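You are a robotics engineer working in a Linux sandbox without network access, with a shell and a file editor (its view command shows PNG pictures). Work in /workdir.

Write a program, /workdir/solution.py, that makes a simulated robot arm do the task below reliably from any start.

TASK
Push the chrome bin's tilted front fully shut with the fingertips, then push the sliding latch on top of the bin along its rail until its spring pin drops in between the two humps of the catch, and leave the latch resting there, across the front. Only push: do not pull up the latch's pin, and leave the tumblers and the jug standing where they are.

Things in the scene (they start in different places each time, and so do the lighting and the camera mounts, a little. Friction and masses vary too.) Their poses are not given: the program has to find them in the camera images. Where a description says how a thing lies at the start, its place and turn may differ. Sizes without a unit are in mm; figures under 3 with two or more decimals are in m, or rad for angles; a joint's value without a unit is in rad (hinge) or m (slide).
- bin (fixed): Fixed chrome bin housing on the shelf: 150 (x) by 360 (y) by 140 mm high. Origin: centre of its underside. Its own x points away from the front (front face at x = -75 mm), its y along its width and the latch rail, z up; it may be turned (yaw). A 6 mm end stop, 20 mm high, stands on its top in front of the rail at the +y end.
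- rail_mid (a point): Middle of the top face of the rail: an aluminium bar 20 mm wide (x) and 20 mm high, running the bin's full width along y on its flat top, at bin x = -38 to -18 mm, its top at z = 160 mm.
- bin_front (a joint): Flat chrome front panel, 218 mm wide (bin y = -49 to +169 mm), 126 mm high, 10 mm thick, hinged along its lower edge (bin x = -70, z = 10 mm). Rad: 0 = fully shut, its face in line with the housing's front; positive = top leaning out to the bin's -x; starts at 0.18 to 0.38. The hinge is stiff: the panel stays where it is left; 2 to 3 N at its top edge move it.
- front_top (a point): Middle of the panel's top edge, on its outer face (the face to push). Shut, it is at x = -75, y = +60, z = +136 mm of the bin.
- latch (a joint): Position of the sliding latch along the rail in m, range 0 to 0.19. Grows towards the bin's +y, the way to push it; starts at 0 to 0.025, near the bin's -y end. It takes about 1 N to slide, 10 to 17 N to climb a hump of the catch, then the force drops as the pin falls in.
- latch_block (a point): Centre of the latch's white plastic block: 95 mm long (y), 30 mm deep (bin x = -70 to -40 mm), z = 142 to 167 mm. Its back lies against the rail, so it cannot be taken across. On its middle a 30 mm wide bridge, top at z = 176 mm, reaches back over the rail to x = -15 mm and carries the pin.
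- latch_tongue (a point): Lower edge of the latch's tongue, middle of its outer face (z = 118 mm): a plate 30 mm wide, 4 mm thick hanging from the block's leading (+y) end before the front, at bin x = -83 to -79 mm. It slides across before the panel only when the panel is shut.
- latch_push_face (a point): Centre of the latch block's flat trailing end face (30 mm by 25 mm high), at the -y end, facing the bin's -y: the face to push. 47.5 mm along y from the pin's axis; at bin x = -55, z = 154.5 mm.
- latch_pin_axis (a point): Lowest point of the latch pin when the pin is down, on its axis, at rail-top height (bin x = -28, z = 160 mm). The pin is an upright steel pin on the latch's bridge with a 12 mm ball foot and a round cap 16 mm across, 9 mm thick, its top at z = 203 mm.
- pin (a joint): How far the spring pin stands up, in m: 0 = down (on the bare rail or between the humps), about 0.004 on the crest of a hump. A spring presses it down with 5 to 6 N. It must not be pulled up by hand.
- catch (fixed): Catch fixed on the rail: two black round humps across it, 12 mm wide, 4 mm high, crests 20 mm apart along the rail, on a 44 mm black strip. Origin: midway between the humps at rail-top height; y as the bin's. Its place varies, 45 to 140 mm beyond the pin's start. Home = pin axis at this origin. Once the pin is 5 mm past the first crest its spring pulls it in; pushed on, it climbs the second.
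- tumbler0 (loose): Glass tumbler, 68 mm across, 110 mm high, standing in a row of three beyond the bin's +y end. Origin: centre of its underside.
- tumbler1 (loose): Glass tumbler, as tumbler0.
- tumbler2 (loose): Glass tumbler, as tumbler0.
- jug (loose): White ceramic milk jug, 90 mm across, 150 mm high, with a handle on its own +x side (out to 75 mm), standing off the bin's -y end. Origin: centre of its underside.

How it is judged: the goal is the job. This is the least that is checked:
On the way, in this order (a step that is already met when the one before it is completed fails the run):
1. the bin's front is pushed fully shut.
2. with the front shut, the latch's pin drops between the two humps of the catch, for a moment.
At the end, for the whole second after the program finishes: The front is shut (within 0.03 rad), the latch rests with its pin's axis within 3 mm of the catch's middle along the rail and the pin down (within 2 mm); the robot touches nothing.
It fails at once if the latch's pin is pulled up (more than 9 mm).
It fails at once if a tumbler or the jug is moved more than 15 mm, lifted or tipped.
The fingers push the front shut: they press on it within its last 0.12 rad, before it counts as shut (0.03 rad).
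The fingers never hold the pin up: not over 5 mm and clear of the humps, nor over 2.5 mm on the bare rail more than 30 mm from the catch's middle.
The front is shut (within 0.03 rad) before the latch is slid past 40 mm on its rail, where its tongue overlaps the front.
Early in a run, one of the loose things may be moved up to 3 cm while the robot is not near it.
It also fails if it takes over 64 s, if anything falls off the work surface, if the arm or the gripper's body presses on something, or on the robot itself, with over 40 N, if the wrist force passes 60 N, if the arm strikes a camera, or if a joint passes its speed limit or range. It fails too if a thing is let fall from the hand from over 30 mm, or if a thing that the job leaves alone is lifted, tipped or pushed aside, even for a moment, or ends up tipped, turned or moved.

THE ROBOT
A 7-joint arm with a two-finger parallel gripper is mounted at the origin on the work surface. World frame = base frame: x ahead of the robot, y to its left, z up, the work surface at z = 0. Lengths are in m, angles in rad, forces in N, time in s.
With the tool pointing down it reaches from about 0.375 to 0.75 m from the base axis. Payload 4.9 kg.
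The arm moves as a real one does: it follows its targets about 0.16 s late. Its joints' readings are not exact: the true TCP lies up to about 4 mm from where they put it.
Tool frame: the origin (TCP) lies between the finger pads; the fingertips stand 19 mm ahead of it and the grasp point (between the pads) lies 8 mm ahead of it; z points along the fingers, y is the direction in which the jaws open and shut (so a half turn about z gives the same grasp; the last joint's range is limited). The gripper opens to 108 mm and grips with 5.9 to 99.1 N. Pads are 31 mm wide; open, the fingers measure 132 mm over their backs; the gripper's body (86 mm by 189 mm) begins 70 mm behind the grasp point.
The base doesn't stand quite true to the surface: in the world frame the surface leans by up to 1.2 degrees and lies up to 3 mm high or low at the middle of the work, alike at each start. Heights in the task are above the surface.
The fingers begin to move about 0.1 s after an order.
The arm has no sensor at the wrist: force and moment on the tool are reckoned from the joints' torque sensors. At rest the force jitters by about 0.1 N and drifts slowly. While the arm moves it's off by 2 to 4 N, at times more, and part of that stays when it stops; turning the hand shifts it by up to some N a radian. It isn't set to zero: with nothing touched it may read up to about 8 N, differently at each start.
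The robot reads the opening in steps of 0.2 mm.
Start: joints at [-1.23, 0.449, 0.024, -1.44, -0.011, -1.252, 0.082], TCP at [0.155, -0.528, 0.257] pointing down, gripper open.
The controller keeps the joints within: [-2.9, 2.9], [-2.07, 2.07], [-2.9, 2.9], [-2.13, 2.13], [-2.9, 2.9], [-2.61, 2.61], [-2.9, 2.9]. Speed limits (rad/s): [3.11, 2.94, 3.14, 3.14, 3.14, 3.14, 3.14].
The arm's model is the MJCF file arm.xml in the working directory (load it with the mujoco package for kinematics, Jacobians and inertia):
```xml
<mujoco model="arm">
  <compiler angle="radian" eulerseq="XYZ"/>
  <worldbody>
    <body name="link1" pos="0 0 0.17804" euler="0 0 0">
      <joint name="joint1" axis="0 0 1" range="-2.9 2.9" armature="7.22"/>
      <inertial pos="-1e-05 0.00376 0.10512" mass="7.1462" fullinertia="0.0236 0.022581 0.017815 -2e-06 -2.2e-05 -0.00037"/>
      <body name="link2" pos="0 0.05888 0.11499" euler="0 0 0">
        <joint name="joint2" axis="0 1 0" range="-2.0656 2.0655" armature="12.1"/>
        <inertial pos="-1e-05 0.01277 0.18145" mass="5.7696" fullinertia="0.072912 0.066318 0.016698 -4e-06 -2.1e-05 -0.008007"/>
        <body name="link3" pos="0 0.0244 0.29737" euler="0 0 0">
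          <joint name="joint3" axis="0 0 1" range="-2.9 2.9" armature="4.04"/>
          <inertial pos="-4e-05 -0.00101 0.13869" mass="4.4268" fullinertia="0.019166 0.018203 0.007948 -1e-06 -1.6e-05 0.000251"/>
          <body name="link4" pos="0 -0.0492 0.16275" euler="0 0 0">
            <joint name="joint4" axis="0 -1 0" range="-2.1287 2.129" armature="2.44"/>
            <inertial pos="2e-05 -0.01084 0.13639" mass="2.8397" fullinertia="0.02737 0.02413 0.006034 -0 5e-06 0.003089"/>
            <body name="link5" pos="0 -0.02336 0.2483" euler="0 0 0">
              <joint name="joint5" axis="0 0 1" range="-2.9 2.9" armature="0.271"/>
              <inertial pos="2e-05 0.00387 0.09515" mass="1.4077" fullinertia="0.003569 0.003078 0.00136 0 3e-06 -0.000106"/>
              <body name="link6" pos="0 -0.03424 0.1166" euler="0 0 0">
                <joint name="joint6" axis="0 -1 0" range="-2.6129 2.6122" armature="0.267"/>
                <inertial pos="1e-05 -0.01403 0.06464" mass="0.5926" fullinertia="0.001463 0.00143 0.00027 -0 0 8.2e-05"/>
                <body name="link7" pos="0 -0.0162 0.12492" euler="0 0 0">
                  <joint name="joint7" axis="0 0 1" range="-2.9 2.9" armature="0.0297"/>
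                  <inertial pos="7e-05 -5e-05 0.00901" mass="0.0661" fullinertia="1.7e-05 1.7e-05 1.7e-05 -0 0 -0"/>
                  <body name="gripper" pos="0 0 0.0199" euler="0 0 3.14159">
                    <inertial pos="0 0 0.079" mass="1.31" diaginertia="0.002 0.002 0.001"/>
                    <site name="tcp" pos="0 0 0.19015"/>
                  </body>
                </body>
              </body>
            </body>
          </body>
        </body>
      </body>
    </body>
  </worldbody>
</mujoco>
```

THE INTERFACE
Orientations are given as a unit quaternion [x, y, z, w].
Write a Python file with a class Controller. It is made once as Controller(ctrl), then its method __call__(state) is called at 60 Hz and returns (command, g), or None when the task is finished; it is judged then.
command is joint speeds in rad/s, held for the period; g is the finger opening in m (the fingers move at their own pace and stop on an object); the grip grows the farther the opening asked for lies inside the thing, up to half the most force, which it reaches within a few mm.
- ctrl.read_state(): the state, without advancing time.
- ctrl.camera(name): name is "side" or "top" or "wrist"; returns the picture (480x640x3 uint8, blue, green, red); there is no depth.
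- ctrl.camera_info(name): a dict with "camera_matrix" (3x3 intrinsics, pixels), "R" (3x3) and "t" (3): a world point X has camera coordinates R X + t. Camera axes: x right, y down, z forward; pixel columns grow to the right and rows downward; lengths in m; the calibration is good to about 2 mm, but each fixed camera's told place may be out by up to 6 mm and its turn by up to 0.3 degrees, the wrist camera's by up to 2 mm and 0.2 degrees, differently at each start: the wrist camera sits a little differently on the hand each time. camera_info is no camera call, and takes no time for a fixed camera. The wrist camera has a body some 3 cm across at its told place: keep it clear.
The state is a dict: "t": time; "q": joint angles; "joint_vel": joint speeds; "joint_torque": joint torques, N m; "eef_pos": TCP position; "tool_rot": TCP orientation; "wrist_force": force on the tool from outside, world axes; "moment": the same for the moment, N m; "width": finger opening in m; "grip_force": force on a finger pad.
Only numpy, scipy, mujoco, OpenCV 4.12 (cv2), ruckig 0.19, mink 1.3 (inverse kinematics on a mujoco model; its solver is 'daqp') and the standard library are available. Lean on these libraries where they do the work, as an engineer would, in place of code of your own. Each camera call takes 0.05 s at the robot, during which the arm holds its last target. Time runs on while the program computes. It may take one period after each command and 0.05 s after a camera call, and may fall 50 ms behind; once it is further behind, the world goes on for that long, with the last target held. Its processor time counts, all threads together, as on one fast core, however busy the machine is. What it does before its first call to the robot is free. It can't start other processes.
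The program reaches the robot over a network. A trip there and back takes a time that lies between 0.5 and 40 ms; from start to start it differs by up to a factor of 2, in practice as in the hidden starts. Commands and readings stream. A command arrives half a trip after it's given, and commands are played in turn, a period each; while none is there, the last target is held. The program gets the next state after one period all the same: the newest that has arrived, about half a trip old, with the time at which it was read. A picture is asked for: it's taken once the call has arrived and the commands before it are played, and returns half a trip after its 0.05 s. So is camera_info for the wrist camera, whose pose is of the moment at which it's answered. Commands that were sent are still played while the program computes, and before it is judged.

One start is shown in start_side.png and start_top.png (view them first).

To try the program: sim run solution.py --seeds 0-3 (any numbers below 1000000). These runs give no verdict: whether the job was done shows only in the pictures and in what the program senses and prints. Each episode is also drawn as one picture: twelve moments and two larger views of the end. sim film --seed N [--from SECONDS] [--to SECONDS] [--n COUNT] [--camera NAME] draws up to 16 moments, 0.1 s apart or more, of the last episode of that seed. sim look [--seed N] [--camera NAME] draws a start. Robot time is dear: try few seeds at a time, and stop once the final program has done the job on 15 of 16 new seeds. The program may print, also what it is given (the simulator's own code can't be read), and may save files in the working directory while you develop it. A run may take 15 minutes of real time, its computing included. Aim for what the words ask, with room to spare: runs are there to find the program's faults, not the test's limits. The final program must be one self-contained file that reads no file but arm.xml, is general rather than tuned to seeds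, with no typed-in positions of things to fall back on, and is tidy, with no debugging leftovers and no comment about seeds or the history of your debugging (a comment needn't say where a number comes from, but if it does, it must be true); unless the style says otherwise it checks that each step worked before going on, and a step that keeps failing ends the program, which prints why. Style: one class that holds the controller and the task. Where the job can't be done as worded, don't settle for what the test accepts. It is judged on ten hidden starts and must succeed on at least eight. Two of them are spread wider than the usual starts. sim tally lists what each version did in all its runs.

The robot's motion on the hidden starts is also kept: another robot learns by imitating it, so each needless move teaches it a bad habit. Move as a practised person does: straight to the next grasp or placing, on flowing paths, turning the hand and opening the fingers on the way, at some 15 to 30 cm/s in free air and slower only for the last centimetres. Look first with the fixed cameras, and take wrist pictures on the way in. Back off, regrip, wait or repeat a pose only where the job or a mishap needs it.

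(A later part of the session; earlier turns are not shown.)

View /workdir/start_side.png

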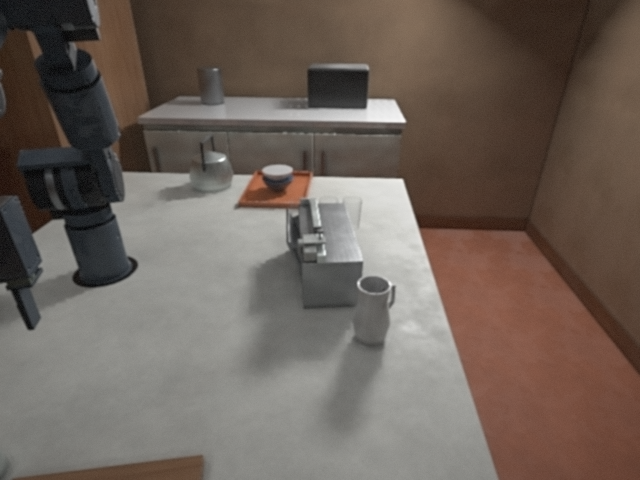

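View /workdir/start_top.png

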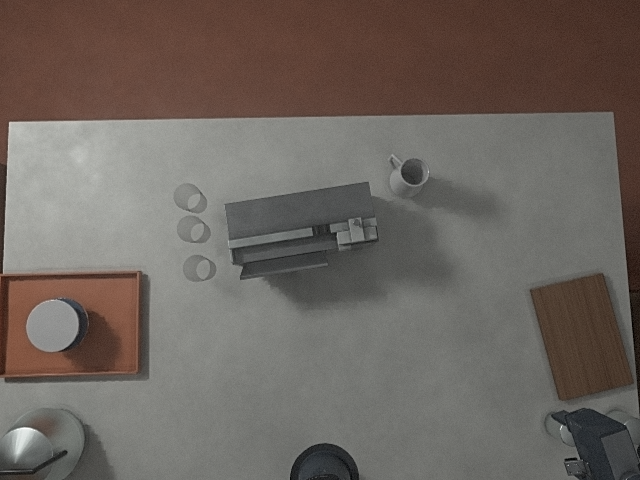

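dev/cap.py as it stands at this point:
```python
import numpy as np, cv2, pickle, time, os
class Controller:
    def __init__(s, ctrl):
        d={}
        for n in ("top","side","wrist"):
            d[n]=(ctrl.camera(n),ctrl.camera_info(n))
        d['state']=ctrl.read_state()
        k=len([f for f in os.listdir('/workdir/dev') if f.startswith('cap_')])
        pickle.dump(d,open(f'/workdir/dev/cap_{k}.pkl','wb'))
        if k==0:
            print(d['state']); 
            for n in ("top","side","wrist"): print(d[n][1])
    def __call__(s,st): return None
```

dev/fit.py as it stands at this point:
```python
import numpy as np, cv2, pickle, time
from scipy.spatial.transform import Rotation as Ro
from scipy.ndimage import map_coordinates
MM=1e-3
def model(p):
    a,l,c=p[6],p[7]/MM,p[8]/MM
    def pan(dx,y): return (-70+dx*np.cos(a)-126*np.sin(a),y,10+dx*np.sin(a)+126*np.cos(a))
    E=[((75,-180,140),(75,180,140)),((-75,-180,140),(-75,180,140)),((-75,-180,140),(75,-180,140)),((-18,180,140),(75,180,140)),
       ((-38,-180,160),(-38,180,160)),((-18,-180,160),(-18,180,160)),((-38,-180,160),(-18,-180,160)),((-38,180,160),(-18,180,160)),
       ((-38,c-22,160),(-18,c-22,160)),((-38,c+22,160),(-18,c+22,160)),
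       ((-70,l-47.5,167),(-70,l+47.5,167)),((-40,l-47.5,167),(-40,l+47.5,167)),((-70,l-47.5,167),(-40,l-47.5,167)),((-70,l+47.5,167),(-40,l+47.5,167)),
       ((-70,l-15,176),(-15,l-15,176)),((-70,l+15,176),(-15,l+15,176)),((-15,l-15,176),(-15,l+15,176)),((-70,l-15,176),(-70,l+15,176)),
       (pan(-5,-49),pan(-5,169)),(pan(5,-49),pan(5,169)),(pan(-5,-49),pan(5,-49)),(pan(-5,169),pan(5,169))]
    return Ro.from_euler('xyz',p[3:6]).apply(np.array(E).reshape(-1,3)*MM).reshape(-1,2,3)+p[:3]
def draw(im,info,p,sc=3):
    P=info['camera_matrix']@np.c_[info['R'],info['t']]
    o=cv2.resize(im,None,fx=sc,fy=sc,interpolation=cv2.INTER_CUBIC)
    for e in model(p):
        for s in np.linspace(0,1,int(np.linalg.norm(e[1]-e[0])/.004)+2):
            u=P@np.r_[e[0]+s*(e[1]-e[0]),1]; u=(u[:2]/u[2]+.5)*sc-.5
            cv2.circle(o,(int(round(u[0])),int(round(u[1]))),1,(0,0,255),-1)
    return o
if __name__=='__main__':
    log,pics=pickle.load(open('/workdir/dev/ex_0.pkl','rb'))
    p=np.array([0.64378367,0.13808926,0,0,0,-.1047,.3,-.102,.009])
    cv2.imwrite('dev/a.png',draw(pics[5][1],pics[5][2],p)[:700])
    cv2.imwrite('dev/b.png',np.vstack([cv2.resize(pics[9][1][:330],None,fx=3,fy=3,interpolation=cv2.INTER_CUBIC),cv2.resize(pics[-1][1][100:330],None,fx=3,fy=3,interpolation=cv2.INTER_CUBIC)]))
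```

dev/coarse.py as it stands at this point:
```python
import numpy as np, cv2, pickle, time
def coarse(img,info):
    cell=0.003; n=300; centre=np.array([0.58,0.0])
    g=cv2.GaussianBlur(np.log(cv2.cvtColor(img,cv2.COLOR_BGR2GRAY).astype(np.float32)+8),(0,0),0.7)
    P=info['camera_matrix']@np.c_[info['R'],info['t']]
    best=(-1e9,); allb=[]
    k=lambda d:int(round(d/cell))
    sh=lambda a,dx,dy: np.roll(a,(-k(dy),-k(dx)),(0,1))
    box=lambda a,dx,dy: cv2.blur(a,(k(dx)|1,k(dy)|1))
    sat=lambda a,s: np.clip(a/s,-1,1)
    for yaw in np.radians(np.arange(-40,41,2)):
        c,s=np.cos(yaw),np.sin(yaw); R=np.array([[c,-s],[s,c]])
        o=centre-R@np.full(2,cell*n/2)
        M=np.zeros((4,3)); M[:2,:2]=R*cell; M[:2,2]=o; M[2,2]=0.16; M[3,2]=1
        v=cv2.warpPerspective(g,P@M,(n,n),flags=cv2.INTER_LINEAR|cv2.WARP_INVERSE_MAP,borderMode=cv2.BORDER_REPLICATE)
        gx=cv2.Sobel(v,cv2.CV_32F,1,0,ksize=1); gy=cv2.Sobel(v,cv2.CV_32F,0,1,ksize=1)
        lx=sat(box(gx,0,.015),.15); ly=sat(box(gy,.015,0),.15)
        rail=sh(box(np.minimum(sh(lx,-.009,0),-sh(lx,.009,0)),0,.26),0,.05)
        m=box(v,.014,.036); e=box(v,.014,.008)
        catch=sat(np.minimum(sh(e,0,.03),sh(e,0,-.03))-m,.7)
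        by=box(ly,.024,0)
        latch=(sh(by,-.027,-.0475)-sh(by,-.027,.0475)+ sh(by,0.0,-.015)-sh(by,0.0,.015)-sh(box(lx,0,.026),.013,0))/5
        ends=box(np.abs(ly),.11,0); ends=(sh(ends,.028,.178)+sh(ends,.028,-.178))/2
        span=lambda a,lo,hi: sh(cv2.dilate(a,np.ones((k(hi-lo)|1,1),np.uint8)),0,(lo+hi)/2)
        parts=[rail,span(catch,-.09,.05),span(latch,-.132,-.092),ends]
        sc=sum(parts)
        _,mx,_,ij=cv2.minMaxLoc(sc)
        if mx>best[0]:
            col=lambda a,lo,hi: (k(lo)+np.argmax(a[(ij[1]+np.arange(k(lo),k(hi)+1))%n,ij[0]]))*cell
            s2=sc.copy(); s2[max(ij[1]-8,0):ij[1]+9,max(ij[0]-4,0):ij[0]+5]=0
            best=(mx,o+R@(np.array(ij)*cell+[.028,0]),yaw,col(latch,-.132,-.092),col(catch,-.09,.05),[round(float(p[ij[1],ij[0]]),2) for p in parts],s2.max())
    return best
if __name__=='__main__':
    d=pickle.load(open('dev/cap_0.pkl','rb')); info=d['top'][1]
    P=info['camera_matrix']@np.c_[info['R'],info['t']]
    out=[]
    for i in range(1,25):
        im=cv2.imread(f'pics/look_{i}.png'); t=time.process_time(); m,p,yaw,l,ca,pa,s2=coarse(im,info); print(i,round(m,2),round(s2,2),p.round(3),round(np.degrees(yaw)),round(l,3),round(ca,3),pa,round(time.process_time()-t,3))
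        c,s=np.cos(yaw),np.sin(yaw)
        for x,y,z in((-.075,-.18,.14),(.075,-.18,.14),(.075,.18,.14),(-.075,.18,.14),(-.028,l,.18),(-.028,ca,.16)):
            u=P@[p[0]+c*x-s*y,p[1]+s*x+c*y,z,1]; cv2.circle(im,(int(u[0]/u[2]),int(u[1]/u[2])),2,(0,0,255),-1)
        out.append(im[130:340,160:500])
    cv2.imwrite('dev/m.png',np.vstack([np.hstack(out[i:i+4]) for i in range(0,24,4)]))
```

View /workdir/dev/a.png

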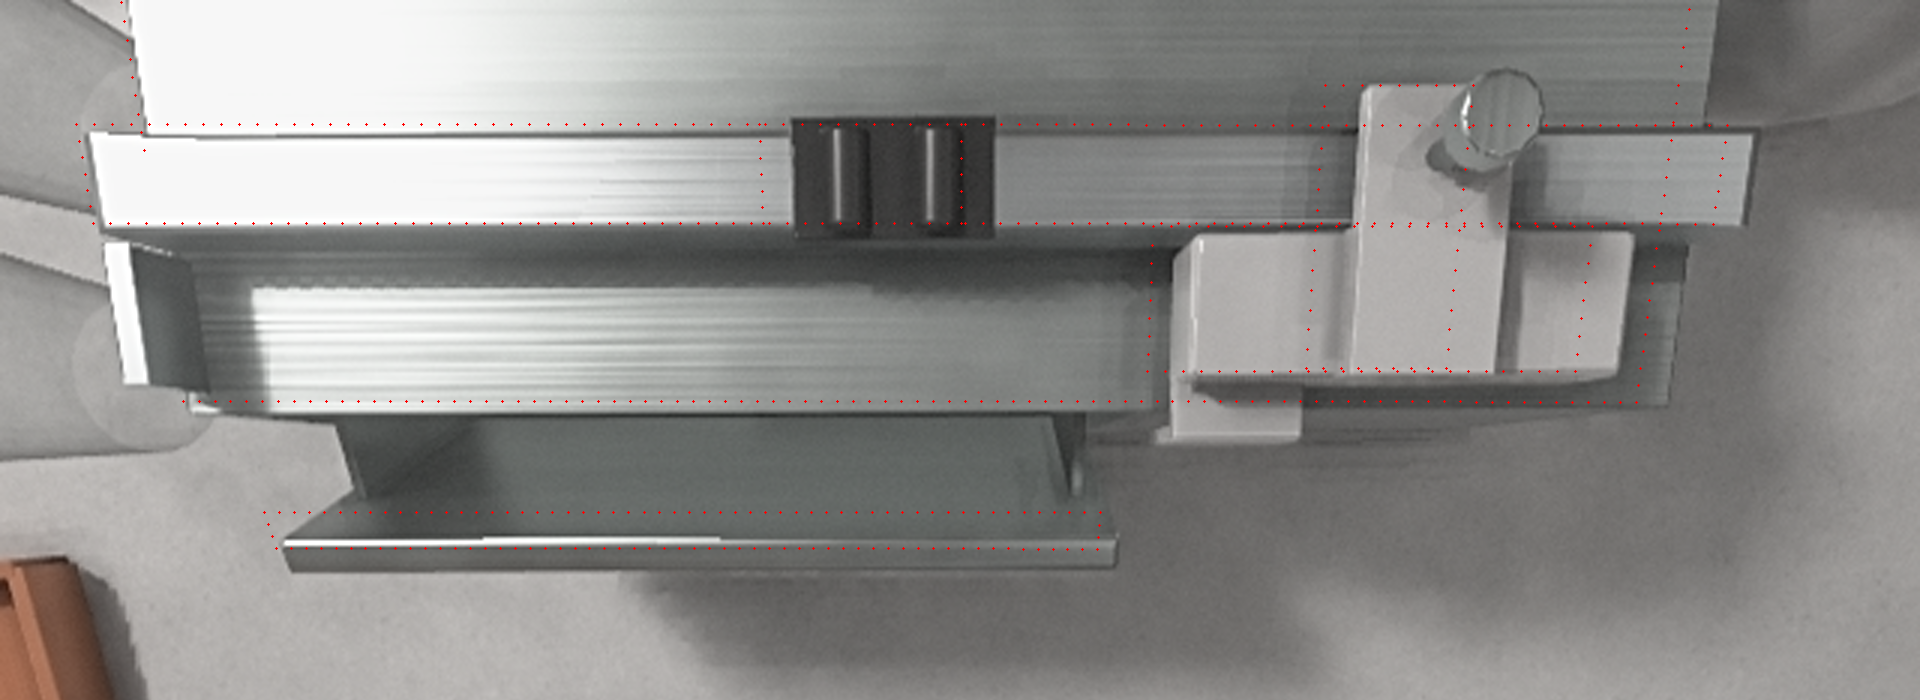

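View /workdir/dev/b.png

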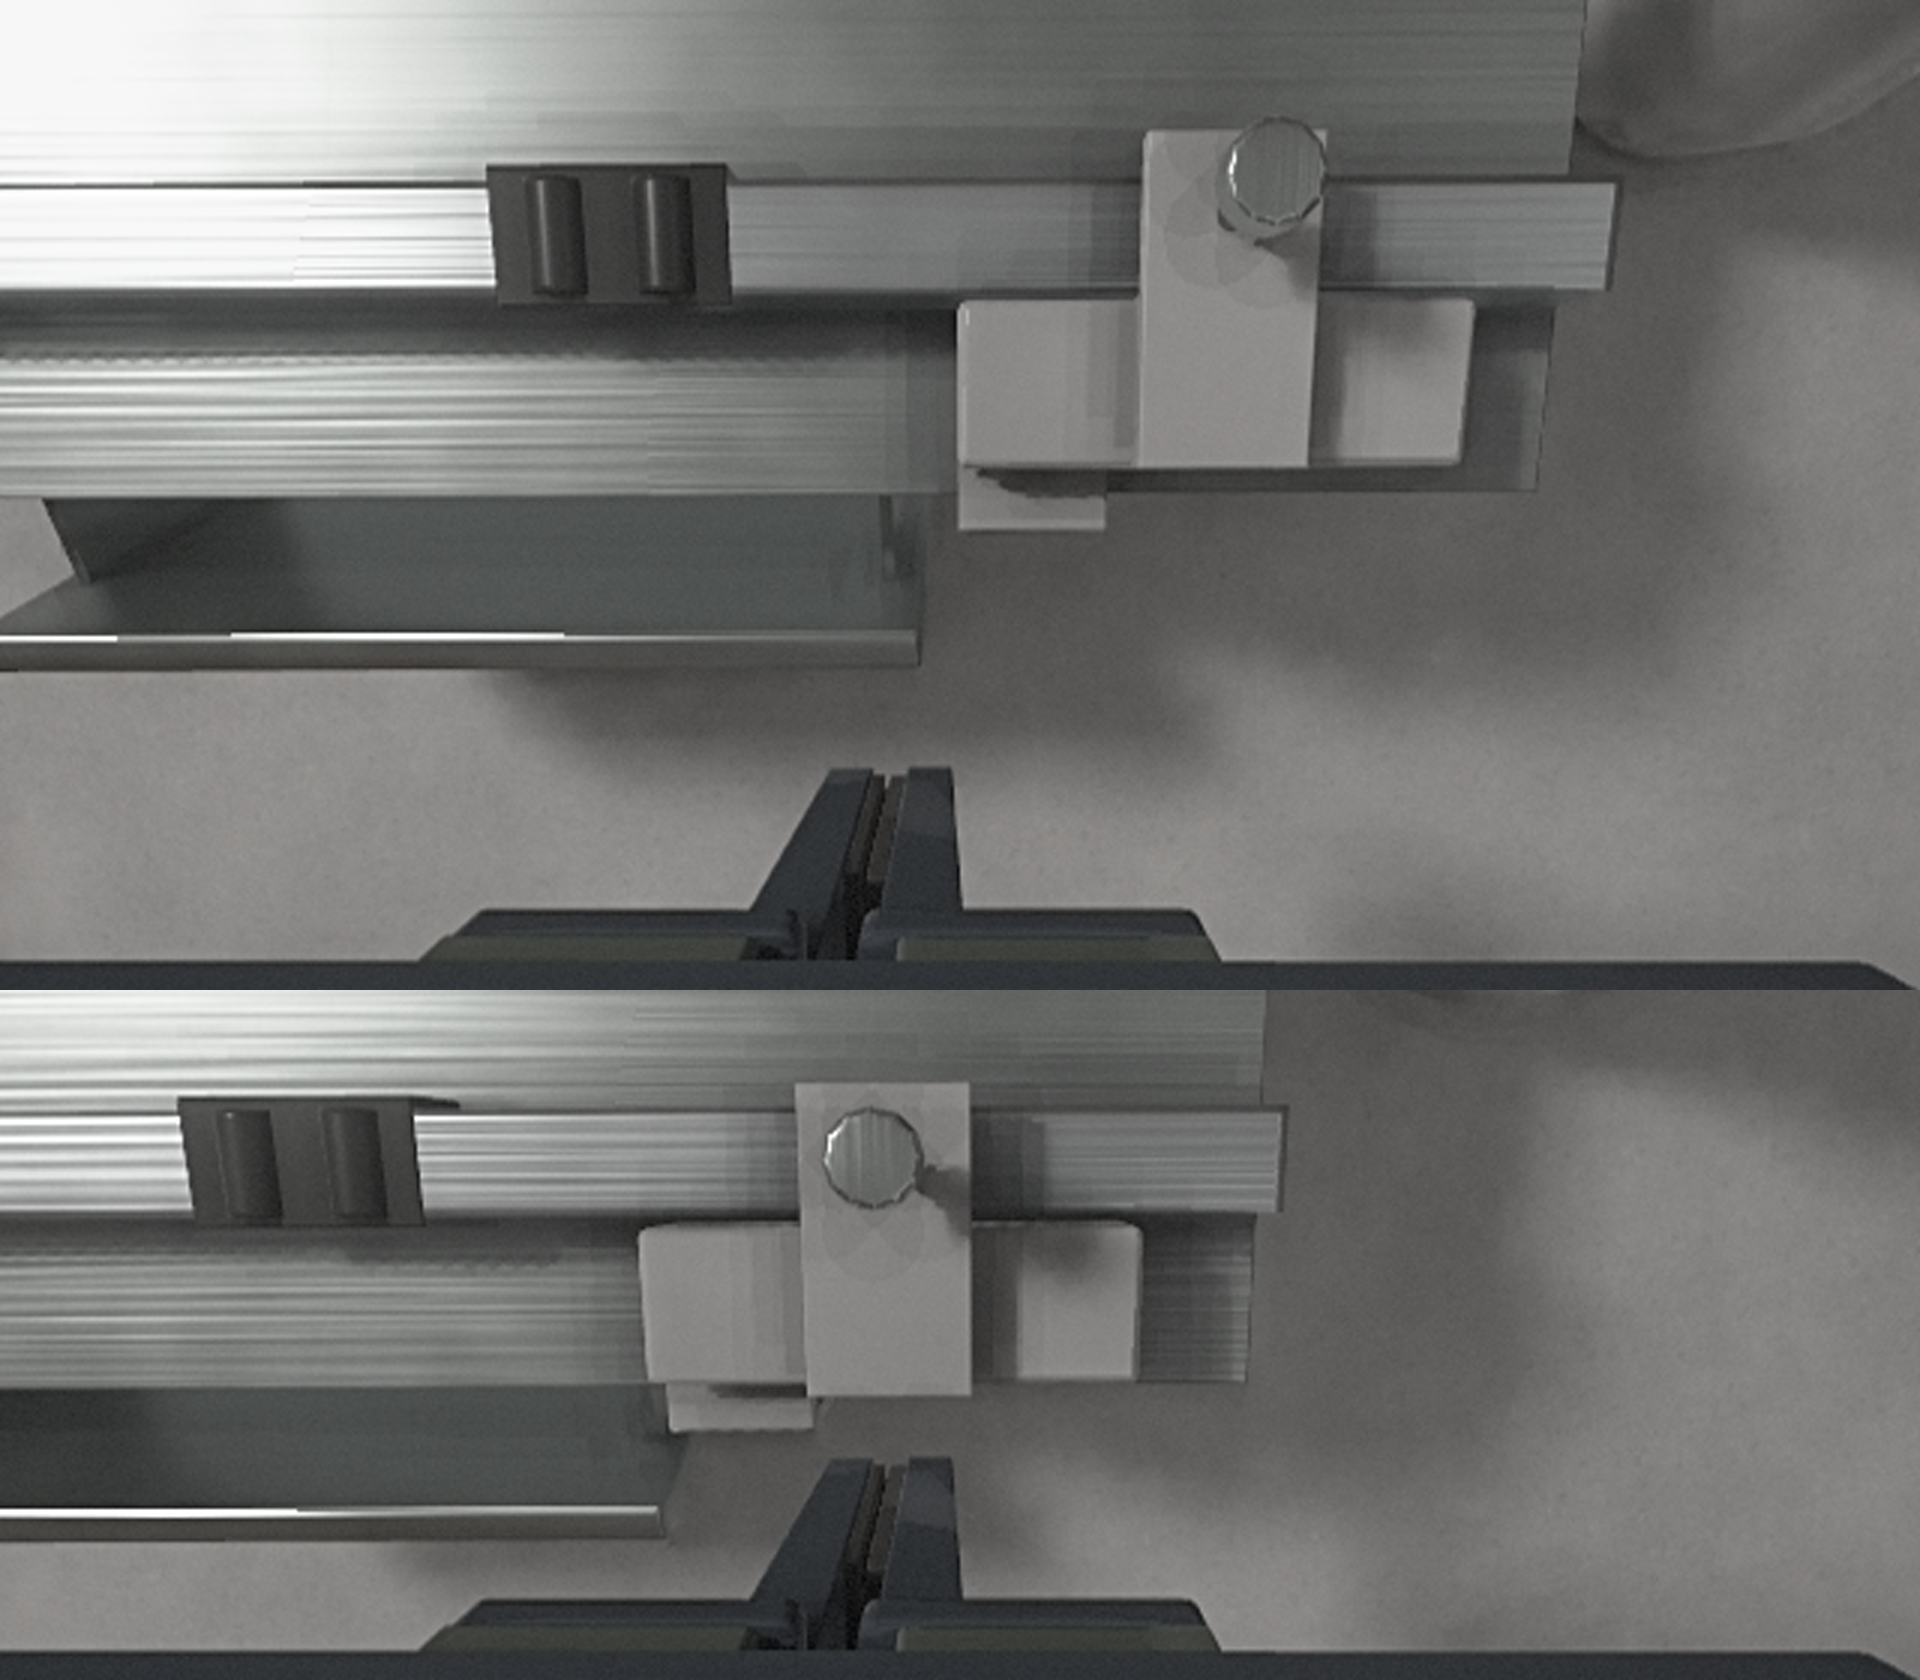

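```bash
cd /workdir; cat > solution.py <<'E'
"""Push the bin's front shut, then push its latch along the rail into the catch.

The top camera finds the bin; wrist pictures taken on the way refine it. Both
pushes are made with the shut fingers pointing down and the wrist camera
looking over the bin. Lengths are in m unless marked otherwise.
"""
import itertools
from collections import deque

import cv2
import mink
import mujoco
import numpy as np
import ruckig
from scipy.interpolate import CubicHermiteSpline
from scipy.spatial.transform import Rotation

DT = 1 / 60
MM = 1e-3
EXPOSURE = 0.05             # a camera call returns this long after its picture

# The scene estimate: the bin's pose, the front's angle, and the bin y of the
# latch's pin and of the catch.
X, Y, Z, ROLL, PITCH, YAW, FRONT, LATCH, CATCH = range(9)

# Shut fingers.
TIP_AHEAD = 0.019           # fingertips ahead of the TCP
TIP_HALF_X = 0.0155         # half their size across the pads
TIP_HALF_Y = 0.012          # half their size over the backs

# The job, in the bin's frame.
FACE_X = -0.075             # outer face of the shut front
FRONT_PUSH_Y = 0.04
FRONT_BITE = 0.016          # fingertips below the front's top edge
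LANE_X = -0.112             # the fingers pass the latch's tongue along this line
LATCH_PUSH_X = -0.061       # on the block's end face, clear of the rail
LATCH_PUSH_Z = 0.154
BLOCK_HALF = 0.0475
HUMP_FOOT = 0.020           # the pin meets the first hump this far from home
HOME_TOLERANCE = 0.002

# Speeds in m/s and forces in N.
FREE_SPEED = 0.28
NEAR_SPEED = 0.16
PUSH_SPEED = 0.07
CLIMB_SPEED = 0.03
TOUCH_SPEED = 0.012
STOP_FORCE = 6.0            # rise in force that tells the front is on its stop
FORCE_LIMIT = 32.0
TRIES = 3


class Controller:
    """The task is a generator that yields once in each control period."""

    def __init__(self, ctrl):
        self.ctrl = ctrl
        model = mujoco.MjModel.from_xml_path("arm.xml")
        self.target = mink.Configuration(model)
        self.probe = mink.Configuration(model)
        self.hand_task = mink.FrameTask("tcp", "site", position_cost=1.0, orientation_cost=0.1)
        self.elbow_task = mink.PostureTask(model, cost=[0, 0, 0.005, 0, 0, 0, 0])
        self.elbow_task.set_target(np.zeros(model.nq))
        self.limits = [
            mink.ConfigurationLimit(model, min_distance_from_limits=0.04),
            mink.VelocityLimit(model, {model.joint(i).name: 1.8 for i in range(model.njnt)}),
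        ]

        self.state = ctrl.read_state()
        self.history = deque([self.state], maxlen=20)
        self.target.update(self.state["q"])
        hand = self.hand_pose(self.state["q"])
        self.camera_in_hand = np.linalg.inv(hand) @ self.camera_pose(ctrl.camera_info("wrist"))
        self.wrist_matrix = ctrl.camera_info("wrist")["camera_matrix"]

        # Commanded fingertip pose: x, y, z and yaw in the world.
        self.pose = np.r_[self.tip_world(), np.arctan2(hand[1, 0], hand[0, 0])]
        self.strokes = []
        self.force_zero = self.state["wrist_force"].copy()
        self.scene = np.zeros(9)
        self.task = self.run()

    def __call__(self, state):
        self.remember(state)
        try:
            next(self.task)
        except StopIteration:
            return None
        return self.joint_speeds(), 0.0

    # ---------------------------------------------------------------- task

    def run(self):
        try:
            self.find_bin()
            yield from self.approach()
            yield from self.shut_front()
            yield from self.go_behind_latch()
            yield from self.slide_latch()
            print("done: the front is shut and the latch rests in its catch")
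        except RuntimeError as error:
            print("stopped:", error)
            self.strokes.clear()
        yield from self.withdraw()

    def find_bin(self):
        for _ in range(TRIES):
            info = self.ctrl.camera_info("top")
            view = (self.log_gray(self.ctrl.camera("top")), info["camera_matrix"],
                    self.camera_pose(info))
            guess = self.search_top_view(*view)
            if guess is None:
                continue
            reach = {X: 0.006, Y: 0.012, YAW: 0.04, FRONT: 0.13, LATCH: 0.012, CATCH: 0.012}
            spread = [0.01, 0.01, 0.001, 0.002, 0.002, 0.05, 0.2, 0.02, 0.02]
            scene = self.fit_scene(*view, guess, reach, spread)
            if scene is not None:
                self.scene = scene
                return
        raise RuntimeError("the bin was not found in the top view")

    def approach(self):
        """Swing round to the front, refining the scene from above on the way down."""
        self.move_to([self.before_front()[0] - 0.01, 0.0, 0.2], FREE_SPEED)
        yield from self.until_within(0.03)
        self.move_to(self.before_front() + [-0.008, 0, 0.03], NEAR_SPEED)
        yield from self.until(lambda: self.tip()[1] > -0.02)
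        reach = {X: 0.018, Y: 0.018, Z: 0.009, YAW: 0.02, FRONT: 0.08, LATCH: 0.005, CATCH: 0.005}
        spread = [0.01, 0.01, 0.006, 0.012, 0.008, 0.02, 0.1, 0.005, 0.005]
        yield from self.look(reach, spread)
        self.move_to(self.before_front(), NEAR_SPEED)
        yield from self.until_within(0.008)

    def before_front(self):
        x, z = self.front_top(self.scene[FRONT], -0.005)
        return np.array([x - TIP_HALF_X - 0.016, FRONT_PUSH_Y, z - FRONT_BITE])

    def shut_front(self):
        """Push until the front is felt on its stop, where the camera put the housing's face."""
        shut = np.array([FACE_X - TIP_HALF_X, FRONT_PUSH_Y, self.front_top(0, 0)[1] - FRONT_BITE])
        self.move_to(shut - [0.005, 0, 0], PUSH_SPEED)
        yield from self.until_within(0.002)
        self.move_to(shut + [0.007, 0, 0], TOUCH_SPEED)
        yield from self.until(lambda: self.tip()[0] > shut[0] - 0.007)
        sliding = -self.force()[0]
        yield from self.until(lambda: self.settled() or (
            -self.force()[0] > sliding + STOP_FORCE and self.tip()[0] > shut[0] - 0.004))
        self.strokes.clear()
        if -self.force()[0] < sliding + STOP_FORCE:
            raise RuntimeError("the front's stop was not felt where the housing was seen")

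    def go_behind_latch(self):
        """Round the latch's tongue and come in behind the block's trailing face."""
        behind = self.scene[LATCH] - BLOCK_HALF - TIP_HALF_Y - 0.016
        self.move_to([LANE_X, FRONT_PUSH_Y, self.commanded()[2] + 0.004], NEAR_SPEED)
        yield from self.until_within(0.015)
        self.move_to([LANE_X, behind, LATCH_PUSH_Z], FREE_SPEED)
        yield from self.until_within(0.025)
        self.move_to([LATCH_PUSH_X, behind, LATCH_PUSH_Z], NEAR_SPEED)
        yield from self.until_within(0.012)

    def slide_latch(self):
        """Slide up to the catch, look how far is left, and ease the pin over the first hump."""
        lead = BLOCK_HALF + TIP_HALF_Y      # of the pin ahead of the fingertips' middle

        def push_pin_to(offset, speed):
            self.move_to([LATCH_PUSH_X, self.scene[CATCH] + offset - lead, LATCH_PUSH_Z], speed)

        reach = {X: 0.005, Y: 0.007, Z: 0.003, LATCH: 0.007}
        spread = [0.004, 0.005, 0.002, 0.003, 0.003, 0.005, 1e-4, 0.01, 0.0005]
        self.scene[FRONT] = 0.0
        push_pin_to(-HUMP_FOOT - 0.005, PUSH_SPEED)
        yield from self.until_within(0.003)
        push_pin_to(-0.008, CLIMB_SPEED)
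        yield from self.until(lambda: self.tip()[1] + lead > self.scene[CATCH] - HUMP_FOOT - 0.009)
        self.scene[LATCH] = self.tip()[1] + lead
        tip = yield from self.look(reach, spread)
        lead = self.scene[LATCH] - tip[1]

        aim = -0.001
        for _ in range(TRIES):
            push_pin_to(aim, CLIMB_SPEED)
            yield from self.until(self.settled)
            self.scene[LATCH] = self.tip()[1] + lead
            yield from self.look(reach, spread)
            miss = self.scene[LATCH] - self.scene[CATCH]
            if abs(miss) < HOME_TOLERANCE:
                return
            if miss > 0:
                break
            aim -= miss
        raise RuntimeError(f"the latch's pin stands {miss / MM:+.1f} mm from the catch's middle")

    def withdraw(self):
        """Lift the fingers off whatever they last pushed."""
        if not self.scene.any():
            return
        tip = self.commanded()
        away = [-0.015, 0, 0] if tip[0] < FACE_X else [0, -0.015, 0]
        self.move_to(tip + away, NEAR_SPEED)
        while self.remaining() > 0.012:
            yield
        self.move_to(tip + away + [0, 0, 0.04], NEAR_SPEED)
        while not self.settled():
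            yield

    # -------------------------------------------------------------- motion

    def move_to(self, point, speed):
        """Add a straight stroke to a point of the bin's frame; overlapping strokes blend."""
        goal = np.r_[self.bin_rotation() @ point + self.scene[:3], self.scene[YAW]]
        step = goal - self.pose - sum(s["step"] * (1 - s["done"]) for s in self.strokes)
        length = max(np.linalg.norm(step[:3]), 0.1 * abs(step[3]), 1e-5)
        request = ruckig.InputParameter(1)
        request.target_position = [1.0]
        request.max_velocity = [speed / length]
        request.max_acceleration = [0.6 / length]
        request.max_jerk = [4.0 / length]
        profile = ruckig.Trajectory(1)
        ruckig.Ruckig(1).calculate(request, profile)
        self.strokes.append({"step": step, "length": length, "profile": profile, "t": 0.0, "done": 0.0})

    def joint_speeds(self):
        """Advance the strokes by one period and solve for the joints."""
        for stroke in self.strokes:
            stroke["t"] = min(stroke["t"] + DT, stroke["profile"].duration)
            done = stroke["profile"].at_time(stroke["t"])[0][0]
            self.pose += stroke["step"] * (done - stroke["done"])
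            stroke["done"] = done
        self.strokes = [s for s in self.strokes if s["t"] < s["profile"].duration]
        self.hand_task.set_target(mink.SE3.from_rotation_and_translation(
            mink.SO3.from_rpy_radians(np.pi, 0.0, self.pose[3]), self.pose[:3] + [0, 0, TIP_AHEAD]))
        speeds = mink.solve_ik(self.target, [self.hand_task, self.elbow_task], DT, "daqp",
                               damping=1e-4, limits=self.limits)
        self.target.integrate_inplace(speeds, DT)
        return speeds

    def until(self, condition):
        """Let the motion run until the condition holds, watching force and time."""
        deadline = self.state["t"] + 8.0
        while not condition():
            if np.linalg.norm(self.force()) > FORCE_LIMIT:
                raise RuntimeError("the fingers are blocked")
            if self.state["t"] > deadline:
                raise RuntimeError("the hand did not get where it was sent")
            yield

    def until_within(self, distance):
        yield from self.until(lambda: self.remaining() <= distance)

    def remaining(self):
        return sum(s["length"] * (1 - s["done"]) for s in self.strokes)

    def settled(self):
        first, last = self.history[-4], self.history[-1]
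        moved = np.linalg.norm(last["eef_pos"] - first["eef_pos"])
        return not self.strokes and moved <= 0.004 * (last["t"] - first["t"])

    # ------------------------------------------------------------- sensing

    def remember(self, state):
        self.state = state
        if state["t"] > self.history[-1]["t"]:
            self.history.append(state)

    def bin_rotation(self):
        return Rotation.from_euler("xyz", self.scene[ROLL:YAW + 1]).as_matrix()

    def in_bin(self, point):
        return (point - self.scene[:3]) @ self.bin_rotation()

    def tip_world(self):
        return self.state["eef_pos"] + Rotation.from_quat(self.state["tool_rot"]).apply([0, 0, TIP_AHEAD])

    def tip(self):
        return self.in_bin(self.tip_world())

    def commanded(self):
        return self.in_bin(self.pose[:3])

    def force(self):
        """Force on the hand in the bin's axes, lightly smoothed."""
        recent = [s["wrist_force"] for s in list(self.history)[-2:]]
        return (np.mean(recent, axis=0) - self.force_zero) @ self.bin_rotation()

    def hand_pose(self, q):
        self.probe.update(q)
        return self.probe.get_transform_frame_to_world("tcp", "site").as_matrix()

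    @staticmethod
    def camera_pose(info):
        pose = np.eye(4)
        pose[:3, :3] = info["R"].T
        pose[:3, 3] = -info["R"].T @ info["t"]
        return pose

    def look(self, reach, spread):
        """Refine the scene from a wrist picture; returns where the fingertips then were."""
        for _ in range(TRIES):
            picture = self.ctrl.camera("wrist")
            self.remember(self.ctrl.read_state())
            joints = CubicHermiteSpline(*([s[k] for s in self.history] for k in ("t", "q", "joint_vel")))
            hand = self.hand_pose(joints(self.state["t"] - EXPOSURE))
            scene = self.fit_scene(self.log_gray(picture), self.wrist_matrix, hand @ self.camera_in_hand,
                                   self.scene, reach, spread, hand_in_view=True)
            if scene is not None:
                self.scene = scene
                return self.in_bin(hand[:3] @ [0, 0, TIP_AHEAD, 1])
            yield
        raise RuntimeError("the wrist pictures do not match the bin")

    # -------------------------------------------------------------- vision

    @staticmethod
    def log_gray(picture):
        gray = cv2.cvtColor(picture, cv2.COLOR_BGR2GRAY).astype(np.float32)
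        return cv2.GaussianBlur(np.log(gray + 8), (0, 0), 0.7)

    @staticmethod
    def search_top_view(image, matrix, camera):
        """Rough scene: where a bright rail, black catch, white latch and two ends line up best."""
        cell, size, middle = 0.003, 300, np.array([0.58, 0.0])
        latch_range, catch_range = (-0.135, -0.09), (-0.09, 0.05)
        projection = matrix @ np.linalg.inv(camera)[:3]

        def cells(length):
            return int(round(length / cell))

        def at(plan, dx, dy):
            return np.roll(plan, (-cells(dy), -cells(dx)), (0, 1))

        def mean(plan, dx, dy):
            return cv2.blur(plan, (cells(dx) | 1, cells(dy) | 1))

        def step(plan, dx, dy):
            slope = cv2.Sobel(plan, cv2.CV_32F, dx, dy, ksize=1)
            return np.clip(mean(slope, 0.015 * dy, 0.015 * dx) / 0.15, -1, 1)

        def best_within(plan, low, high):
            return at(cv2.dilate(plan, np.ones((cells(high - low) | 1, 1), np.uint8)), 0, (low + high) / 2)

        def best_place(plan, col, row, low, high):
            offsets = np.arange(cells(low), cells(high) + 1)
            return cell * offsets[np.argmax(plan[(row + offsets) % size, col])]

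        best_score, scene = 2.2, None
        for yaw in np.radians(np.arange(-40, 41, 2)):
            turn = Rotation.from_euler("z", yaw).as_matrix()[:2, :2]
            corner = middle - turn @ np.full(2, cell * size / 2)
            level, housing = (cv2.warpPerspective(
                image, projection @ np.vstack([np.c_[turn * cell, corner], [0, 0, z], [0, 0, 1]]),
                (size, size), flags=cv2.INTER_LINEAR | cv2.WARP_INVERSE_MAP,
                borderMode=cv2.BORDER_REPLICATE) for z in (0.16, 0.14))

            # Every score is for the rail's middle lying on that cell of the plan.
            across, along = step(level, 1, 0), mean(step(level, 0, 1), 0.024, 0)
            rail = at(mean(np.minimum(at(across, -0.009, 0), -at(across, 0.009, 0)), 0, 0.26), 0, 0.05)
            beside = mean(level, 0.014, 0.008)
            catch = np.minimum(at(beside, 0, 0.03), at(beside, 0, -0.03)) - mean(level, 0.014, 0.036)
            catch = np.tanh(catch / 0.5)
            latch = (at(along, -0.027, -BLOCK_HALF) - at(along, -0.027, BLOCK_HALF) + at(along, 0, -0.015)
                     - at(along, 0, 0.015) - at(mean(across, 0, 0.026), 0.013, 0)) / 5
            end = mean(np.abs(step(housing, 0, 1)), 0.09, 0)
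            ends = (at(end, 0.055, 0.18) + at(end, 0.055, -0.18)) / 2
            total = rail + ends + best_within(latch, *latch_range) + best_within(catch, *catch_range)
            _, score, _, (col, row) = cv2.minMaxLoc(total)
            if score > best_score:
                best_score = score
                x, y = corner + turn @ [col * cell + 0.028, row * cell]
                scene = np.array([x, y, 0, 0, 0, yaw, 0.28, best_place(latch, col, row, *latch_range),
                                  best_place(catch, col, row, *catch_range)])
        return scene

    @staticmethod
    def front_top(angle, depth):
        """Bin x and z of the front's top, `depth` behind the panel's middle plane."""
        return (-0.07 + depth * np.cos(angle) - 0.126 * np.sin(angle),
                0.01 + depth * np.sin(angle) + 0.126 * np.cos(angle))

    def model_edges(self, scene):
        """The bin's edges in its frame: start, end, and +1 or -1 where it is
        known that the picture brightens or darkens across them towards +x or +y."""
        latch, catch = scene[LATCH] / MM, scene[CATCH] / MM
        edges = []

        def along(x, z, y0, y1, pieces=1, sign=0):
            for a, b in itertools.pairwise(np.linspace(y0, y1, pieces + 1)):
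                edges.append((x, b, z, x, a, z, sign))

        def across(y, z, x0, x1, pieces=1, sign=0):
            for a, b in itertools.pairwise(np.linspace(x0, x1, pieces + 1)):
                edges.append((a, y, z, b, y, z, sign))

        along(75, 140, -180, 180, 5)                                # housing
        along(-75, 140, -180, 180, 6)
        across(-180, 140, -72, -42)
        along(-38, 160, -180, 180, 8, 1)                            # rail
        along(-18, 160, -180, 180, 8, -1)
        for side in (-1, 1):
            across(180 * side, 140, -14, 72, 2)
            across(180 * side, 160, -37, -19)
            across(catch + 22 * side, 160, -37, -19, 2, side)       # catch
            across(latch + 47.5 * side, 167, -68, -42, 2)           # block
            across(latch + 15 * side, 176, -68, -17, 3)             # bridge
            along(-40, 167, latch + 32 * side - 13, latch + 32 * side + 13)
            along(-70, 167, latch + 32 * side - 13, latch + 32 * side + 13)
            x, z = self.front_top(scene[FRONT], 0.005 * side)       # front
            along(x / MM, z / MM, -45, 165, 4)
        along(-15, 176, latch - 13, latch + 13)
        edges = np.array(edges)
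        return edges[:, :3] * MM, edges[:, 3:6] * MM, edges[:, 6]

    @staticmethod
    def hidden(points, eye, scene):
        """Which points of the bin's frame the bin's own parts hide from the eye."""
        latch, catch = scene[LATCH] / MM, scene[CATCH] / MM
        boxes = MM * np.array([
            [[-77, -179, 0], [74, 179, 139]],                       # housing
            [[-37.5, -179, 140], [-18.5, 179, 159.5]],              # rail
            [[-41, catch - 21, 158], [-15, catch + 21, 161]],       # catch
            [[-71, latch - 47, 142], [-39, latch + 47, 166.5]],     # block
            [[-84, latch + 16, 118], [-70, latch + 49, 150]],       # tongue
            [[-71, latch - 16.5, 166], [-14, latch + 16.5, 175.5]],  # bridge
            [[-37, latch - 9, 176], [-19, latch + 9, 207]],         # pin
            [[-72, 173, 140], [-40, 181, 160]],                     # end stop
        ])
        crossings = (boxes - points[..., None, None, :]) / (eye - points + 1e-9)[..., None, None, :]
        enter, leave = crossings.min(-2).max(-1), crossings.max(-2).min(-1)
        return ((enter < leave) & (leave > 0)).any(-1)

    def edge_profiles(self, image, matrix, camera, scene, offsets, hand_in_view):
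        """For each edge in view: its contrast at the given pixel offsets along its
        normal, and how many pixels it moves per unit of each scene value."""
        projection = matrix @ np.linalg.inv(camera)[:3]
        shares = np.linspace(0.05, 0.95, 8)[:, None]

        def project(values):
            start, end, sign = self.model_edges(values)
            points = start[:, None] + shares * (end - start)[:, None]
            turn = Rotation.from_euler("xyz", values[ROLL:YAW + 1]).as_matrix()
            rays = (points @ turn.T + values[:3]) @ projection[:, :3].T + projection[:, 3]
            return rays[..., :2] / rays[..., 2:], points, (camera[:3, 3] - values[:3]) @ turn, sign

        pixels, points, eye, sign = project(scene)
        u, v = pixels[..., 0], pixels[..., 1]
        seen = (u > 4) & (u < image.shape[1] - 5) & (v > 4) & (v < image.shape[0] - 5)
        seen &= ~self.hidden(points, eye, scene)
        if hand_in_view:    # the gripper's body and shut fingers
            seen &= (v < 292) & ~((v > 246) & (u > 238) & (u < 332))
        used = seen.sum(1) >= 4
        if not used.any():
            return np.empty((0, len(offsets))), np.empty((0, len(scene)))
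        weights = seen[used] / seen[used].sum(1, keepdims=True)
        pixels, sign = pixels[used], sign[used, None]
        tangent = pixels[:, -1] - pixels[:, 0]
        normal = np.c_[tangent[:, 1], -tangent[:, 0]] / np.linalg.norm(tangent, axis=1, keepdims=True)

        grid = pixels[:, :, None] + offsets[:, None] * normal[:, None, None]
        strips = cv2.remap(image, grid.reshape(-1, len(offsets), 2).astype(np.float32), None,
                           cv2.INTER_LINEAR, borderMode=cv2.BORDER_REPLICATE).reshape(grid.shape[:3])
        slope = np.gradient(np.einsum("es,eso->eo", weights, strips), offsets, axis=1)
        contrast = np.where(sign == 0, np.abs(slope), np.maximum(sign * slope, 0))
        moves = [np.einsum("es,esk,ek->e", weights, project(scene + nudge)[0][used] - pixels, normal)
                 for nudge in 1e-5 * np.eye(len(scene))]
        return contrast, np.array(moves).T / 1e-5

    def fit_scene(self, image, matrix, camera, guess, reach, spread, hand_in_view=False):
        """Fit the model's edges to a picture: a search within `reach` of the guess, then
        robust least squares, with the guess trusted to `spread`. None if they don't match."""
        offsets = np.arange(-44.0, 45.0)
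        contrast, moves = self.edge_profiles(image, matrix, camera, guess, offsets, hand_in_view)
        if len(contrast) < 10:
            return None
        reward = cv2.GaussianBlur(contrast / (contrast + 0.05), (7, 1), 1.0)
        change = np.zeros(len(guess))
        groups = [[k for k in reach if k <= Z]] + [[k] for k in reach if k > Z]
        for group in 2 * groups:
            axes = [np.linspace(-reach[k], reach[k], 2 * int(reach[k] * np.abs(moves[:, k]).max() / 1.5) + 5)
                    for k in group]
            trials = np.tile(change, (np.prod([len(a) for a in axes]), 1))
            trials[:, group] = np.stack(np.meshgrid(*axes), -1).reshape(-1, len(group))
            index = np.clip(np.rint(trials @ moves.T - offsets[0]).astype(int), 0, len(offsets) - 1)
            change = trials[reward[np.arange(len(reward)), index].sum(1).argmax()]

        scene, prior = guess + change, np.diag(1 / np.square(spread))
        offsets = np.arange(-5, 5.01, 0.25)
        for window in (3.0, 2.0, 2.0):
            contrast, moves = self.edge_profiles(image, matrix, camera, scene, offsets, hand_in_view)
            peak = (contrast * np.exp(-0.5 * (offsets / window) ** 2)).argmax(1)
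            strength, error = contrast[np.arange(len(peak)), peak], offsets[peak]
            change = np.zeros(len(guess))
            for _ in range(4):
                left = error - moves @ change
                weighted = moves.T * strength / (strength + 0.03) / (0.5 + left ** 2)
                change = np.linalg.solve(weighted @ moves + prior, weighted @ error + prior @ (guess - scene))
            scene = scene + change
        matched = (np.abs(left) < 1.5) & (strength > 0.015)
        self.quality = (len(matched), matched.mean(), [int(matched[np.abs(moves[:, k]) > 100].sum()) for k in (LATCH, CATCH)])
        on_latch, on_catch = (matched[np.abs(moves[:, k]) > 100].sum() for k in (LATCH, CATCH))
        return scene if matched.mean() > 0.5 and on_latch >= 3 and on_catch >= 1 else None
E
cat > dev/off.py <<'E'
import sys; sys.path[:0]=['/workdir','/workdir/dev']
import pickle,time,cv2,numpy as np,mujoco,mink
from solution import *
np.set_printoptions(precision=1,suppress=True,linewidth=200)
C=Controller.__new__(Controller); C.probe=mink.Configuration(mujoco.MjModel.from_xml_path('/workdir/arm.xml'))
def draw(im,K,cam,p,sc=2):
    P=K@np.linalg.inv(cam)[:3]; o=cv2.resize(im,None,fx=sc,fy=sc,interpolation=cv2.INTER_CUBIC)
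    R=Rotation.from_euler('xyz',p[3:6]).as_matrix(); a,b,_=C.model_edges(p)
    pts=(a[:,None]+np.linspace(.05,.95,5)[:,None]*(b-a)[:,None]).reshape(-1,3)
    for x in pts[~C.hidden(pts,(cam[:3,3]-p[:3])@R,p)]:
        u=P@np.r_[R@x+p[:3],1]; u=(u[:2]/u[2]+.5)*sc-.5
        cv2.circle(o,(int(round(u[0])),int(round(u[1]))),1,(0,0,255),-1)
    return o
RT={X: 0.006, Y: 0.012, YAW: 0.04, FRONT: 0.13, LATCH: 0.012, CATCH: 0.012}; ST=[0.01, 0.01, 0.001, 0.002, 0.002, 0.05, 0.2, 0.02, 0.02]
RW={X: 0.018, Y: 0.018, Z: 0.009, YAW: 0.02, FRONT: 0.08, LATCH: 0.005, CATCH: 0.005}; SW=[0.01, 0.01, 0.006, 0.012, 0.008, 0.02, 0.1, 0.005, 0.005]
def top(im,info):
    v=(C.log_gray(im),info['camera_matrix'],C.camera_pose(info)); g=C.search_top_view(*v); t=time.process_time(); p=C.fit_scene(*v,g,RT,ST)
    print('top',None if p is None else p*1e3,None if p is None else (p-g)*1e3,C.quality,round(time.process_time()-t,3)); return p if p is not None else g,v
if __name__=='__main__':
    log,pics=pickle.load(open('/workdir/dev/ex_0.pkl','rb'))
    p0,v=top(*pics[1][1:3])
    ext=np.linalg.inv(C.hand_pose(pics[0][3]['q']))@C.camera_pose(pics[0][2]); K=pics[0][2]['camera_matrix']
    S={s['t']:s for s in [l[0] for l in log]+[p[4] for p in pics]}; S=[S[t] for t in sorted(S)]
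    J=CubicHermiteSpline(*([s[k] for s in S] for k in("t","q","joint_vel")))
    out=[]
    for i,(n,im,info,s0,s1,s2) in enumerate(pics):
        if n!='wrist' or i<3: continue
        cam=C.hand_pose(J(s1['t']-.05))@ext; vel=(C.hand_pose(J(s1['t']-.04))-C.hand_pose(J(s1['t']-.05)))[:3,3]*1e5
        t=time.process_time(); p=C.fit_scene(C.log_gray(im),K,cam,p0,RW,SW,True)
        print(i,None if p is None else p*1e3,C.quality,round(time.process_time()-t,3),vel,round(s1['t']-s0['t'],3))
        out.append(draw(im,K,cam,p0 if p is None else p,1.5)[:480])
    while len(out)%2: out.append(out[0]*0)
    cv2.imwrite('dev/a.png',np.vstack([np.hstack(out[i:i+2]) for i in range(0,len(out),2)]))
    out=[]
    for i in range(1,25):
        im=cv2.imread(f'pics/look_{i}.png'); p,v=top(im,pics[1][2]); out.append(draw(im,v[1],v[2],p,2)[330:680,360:920])
    cv2.imwrite('dev/b.png',np.vstack([np.hstack(out[i:i+4]) for i in range(0,24,4)]))
E
python dev/off.py
```

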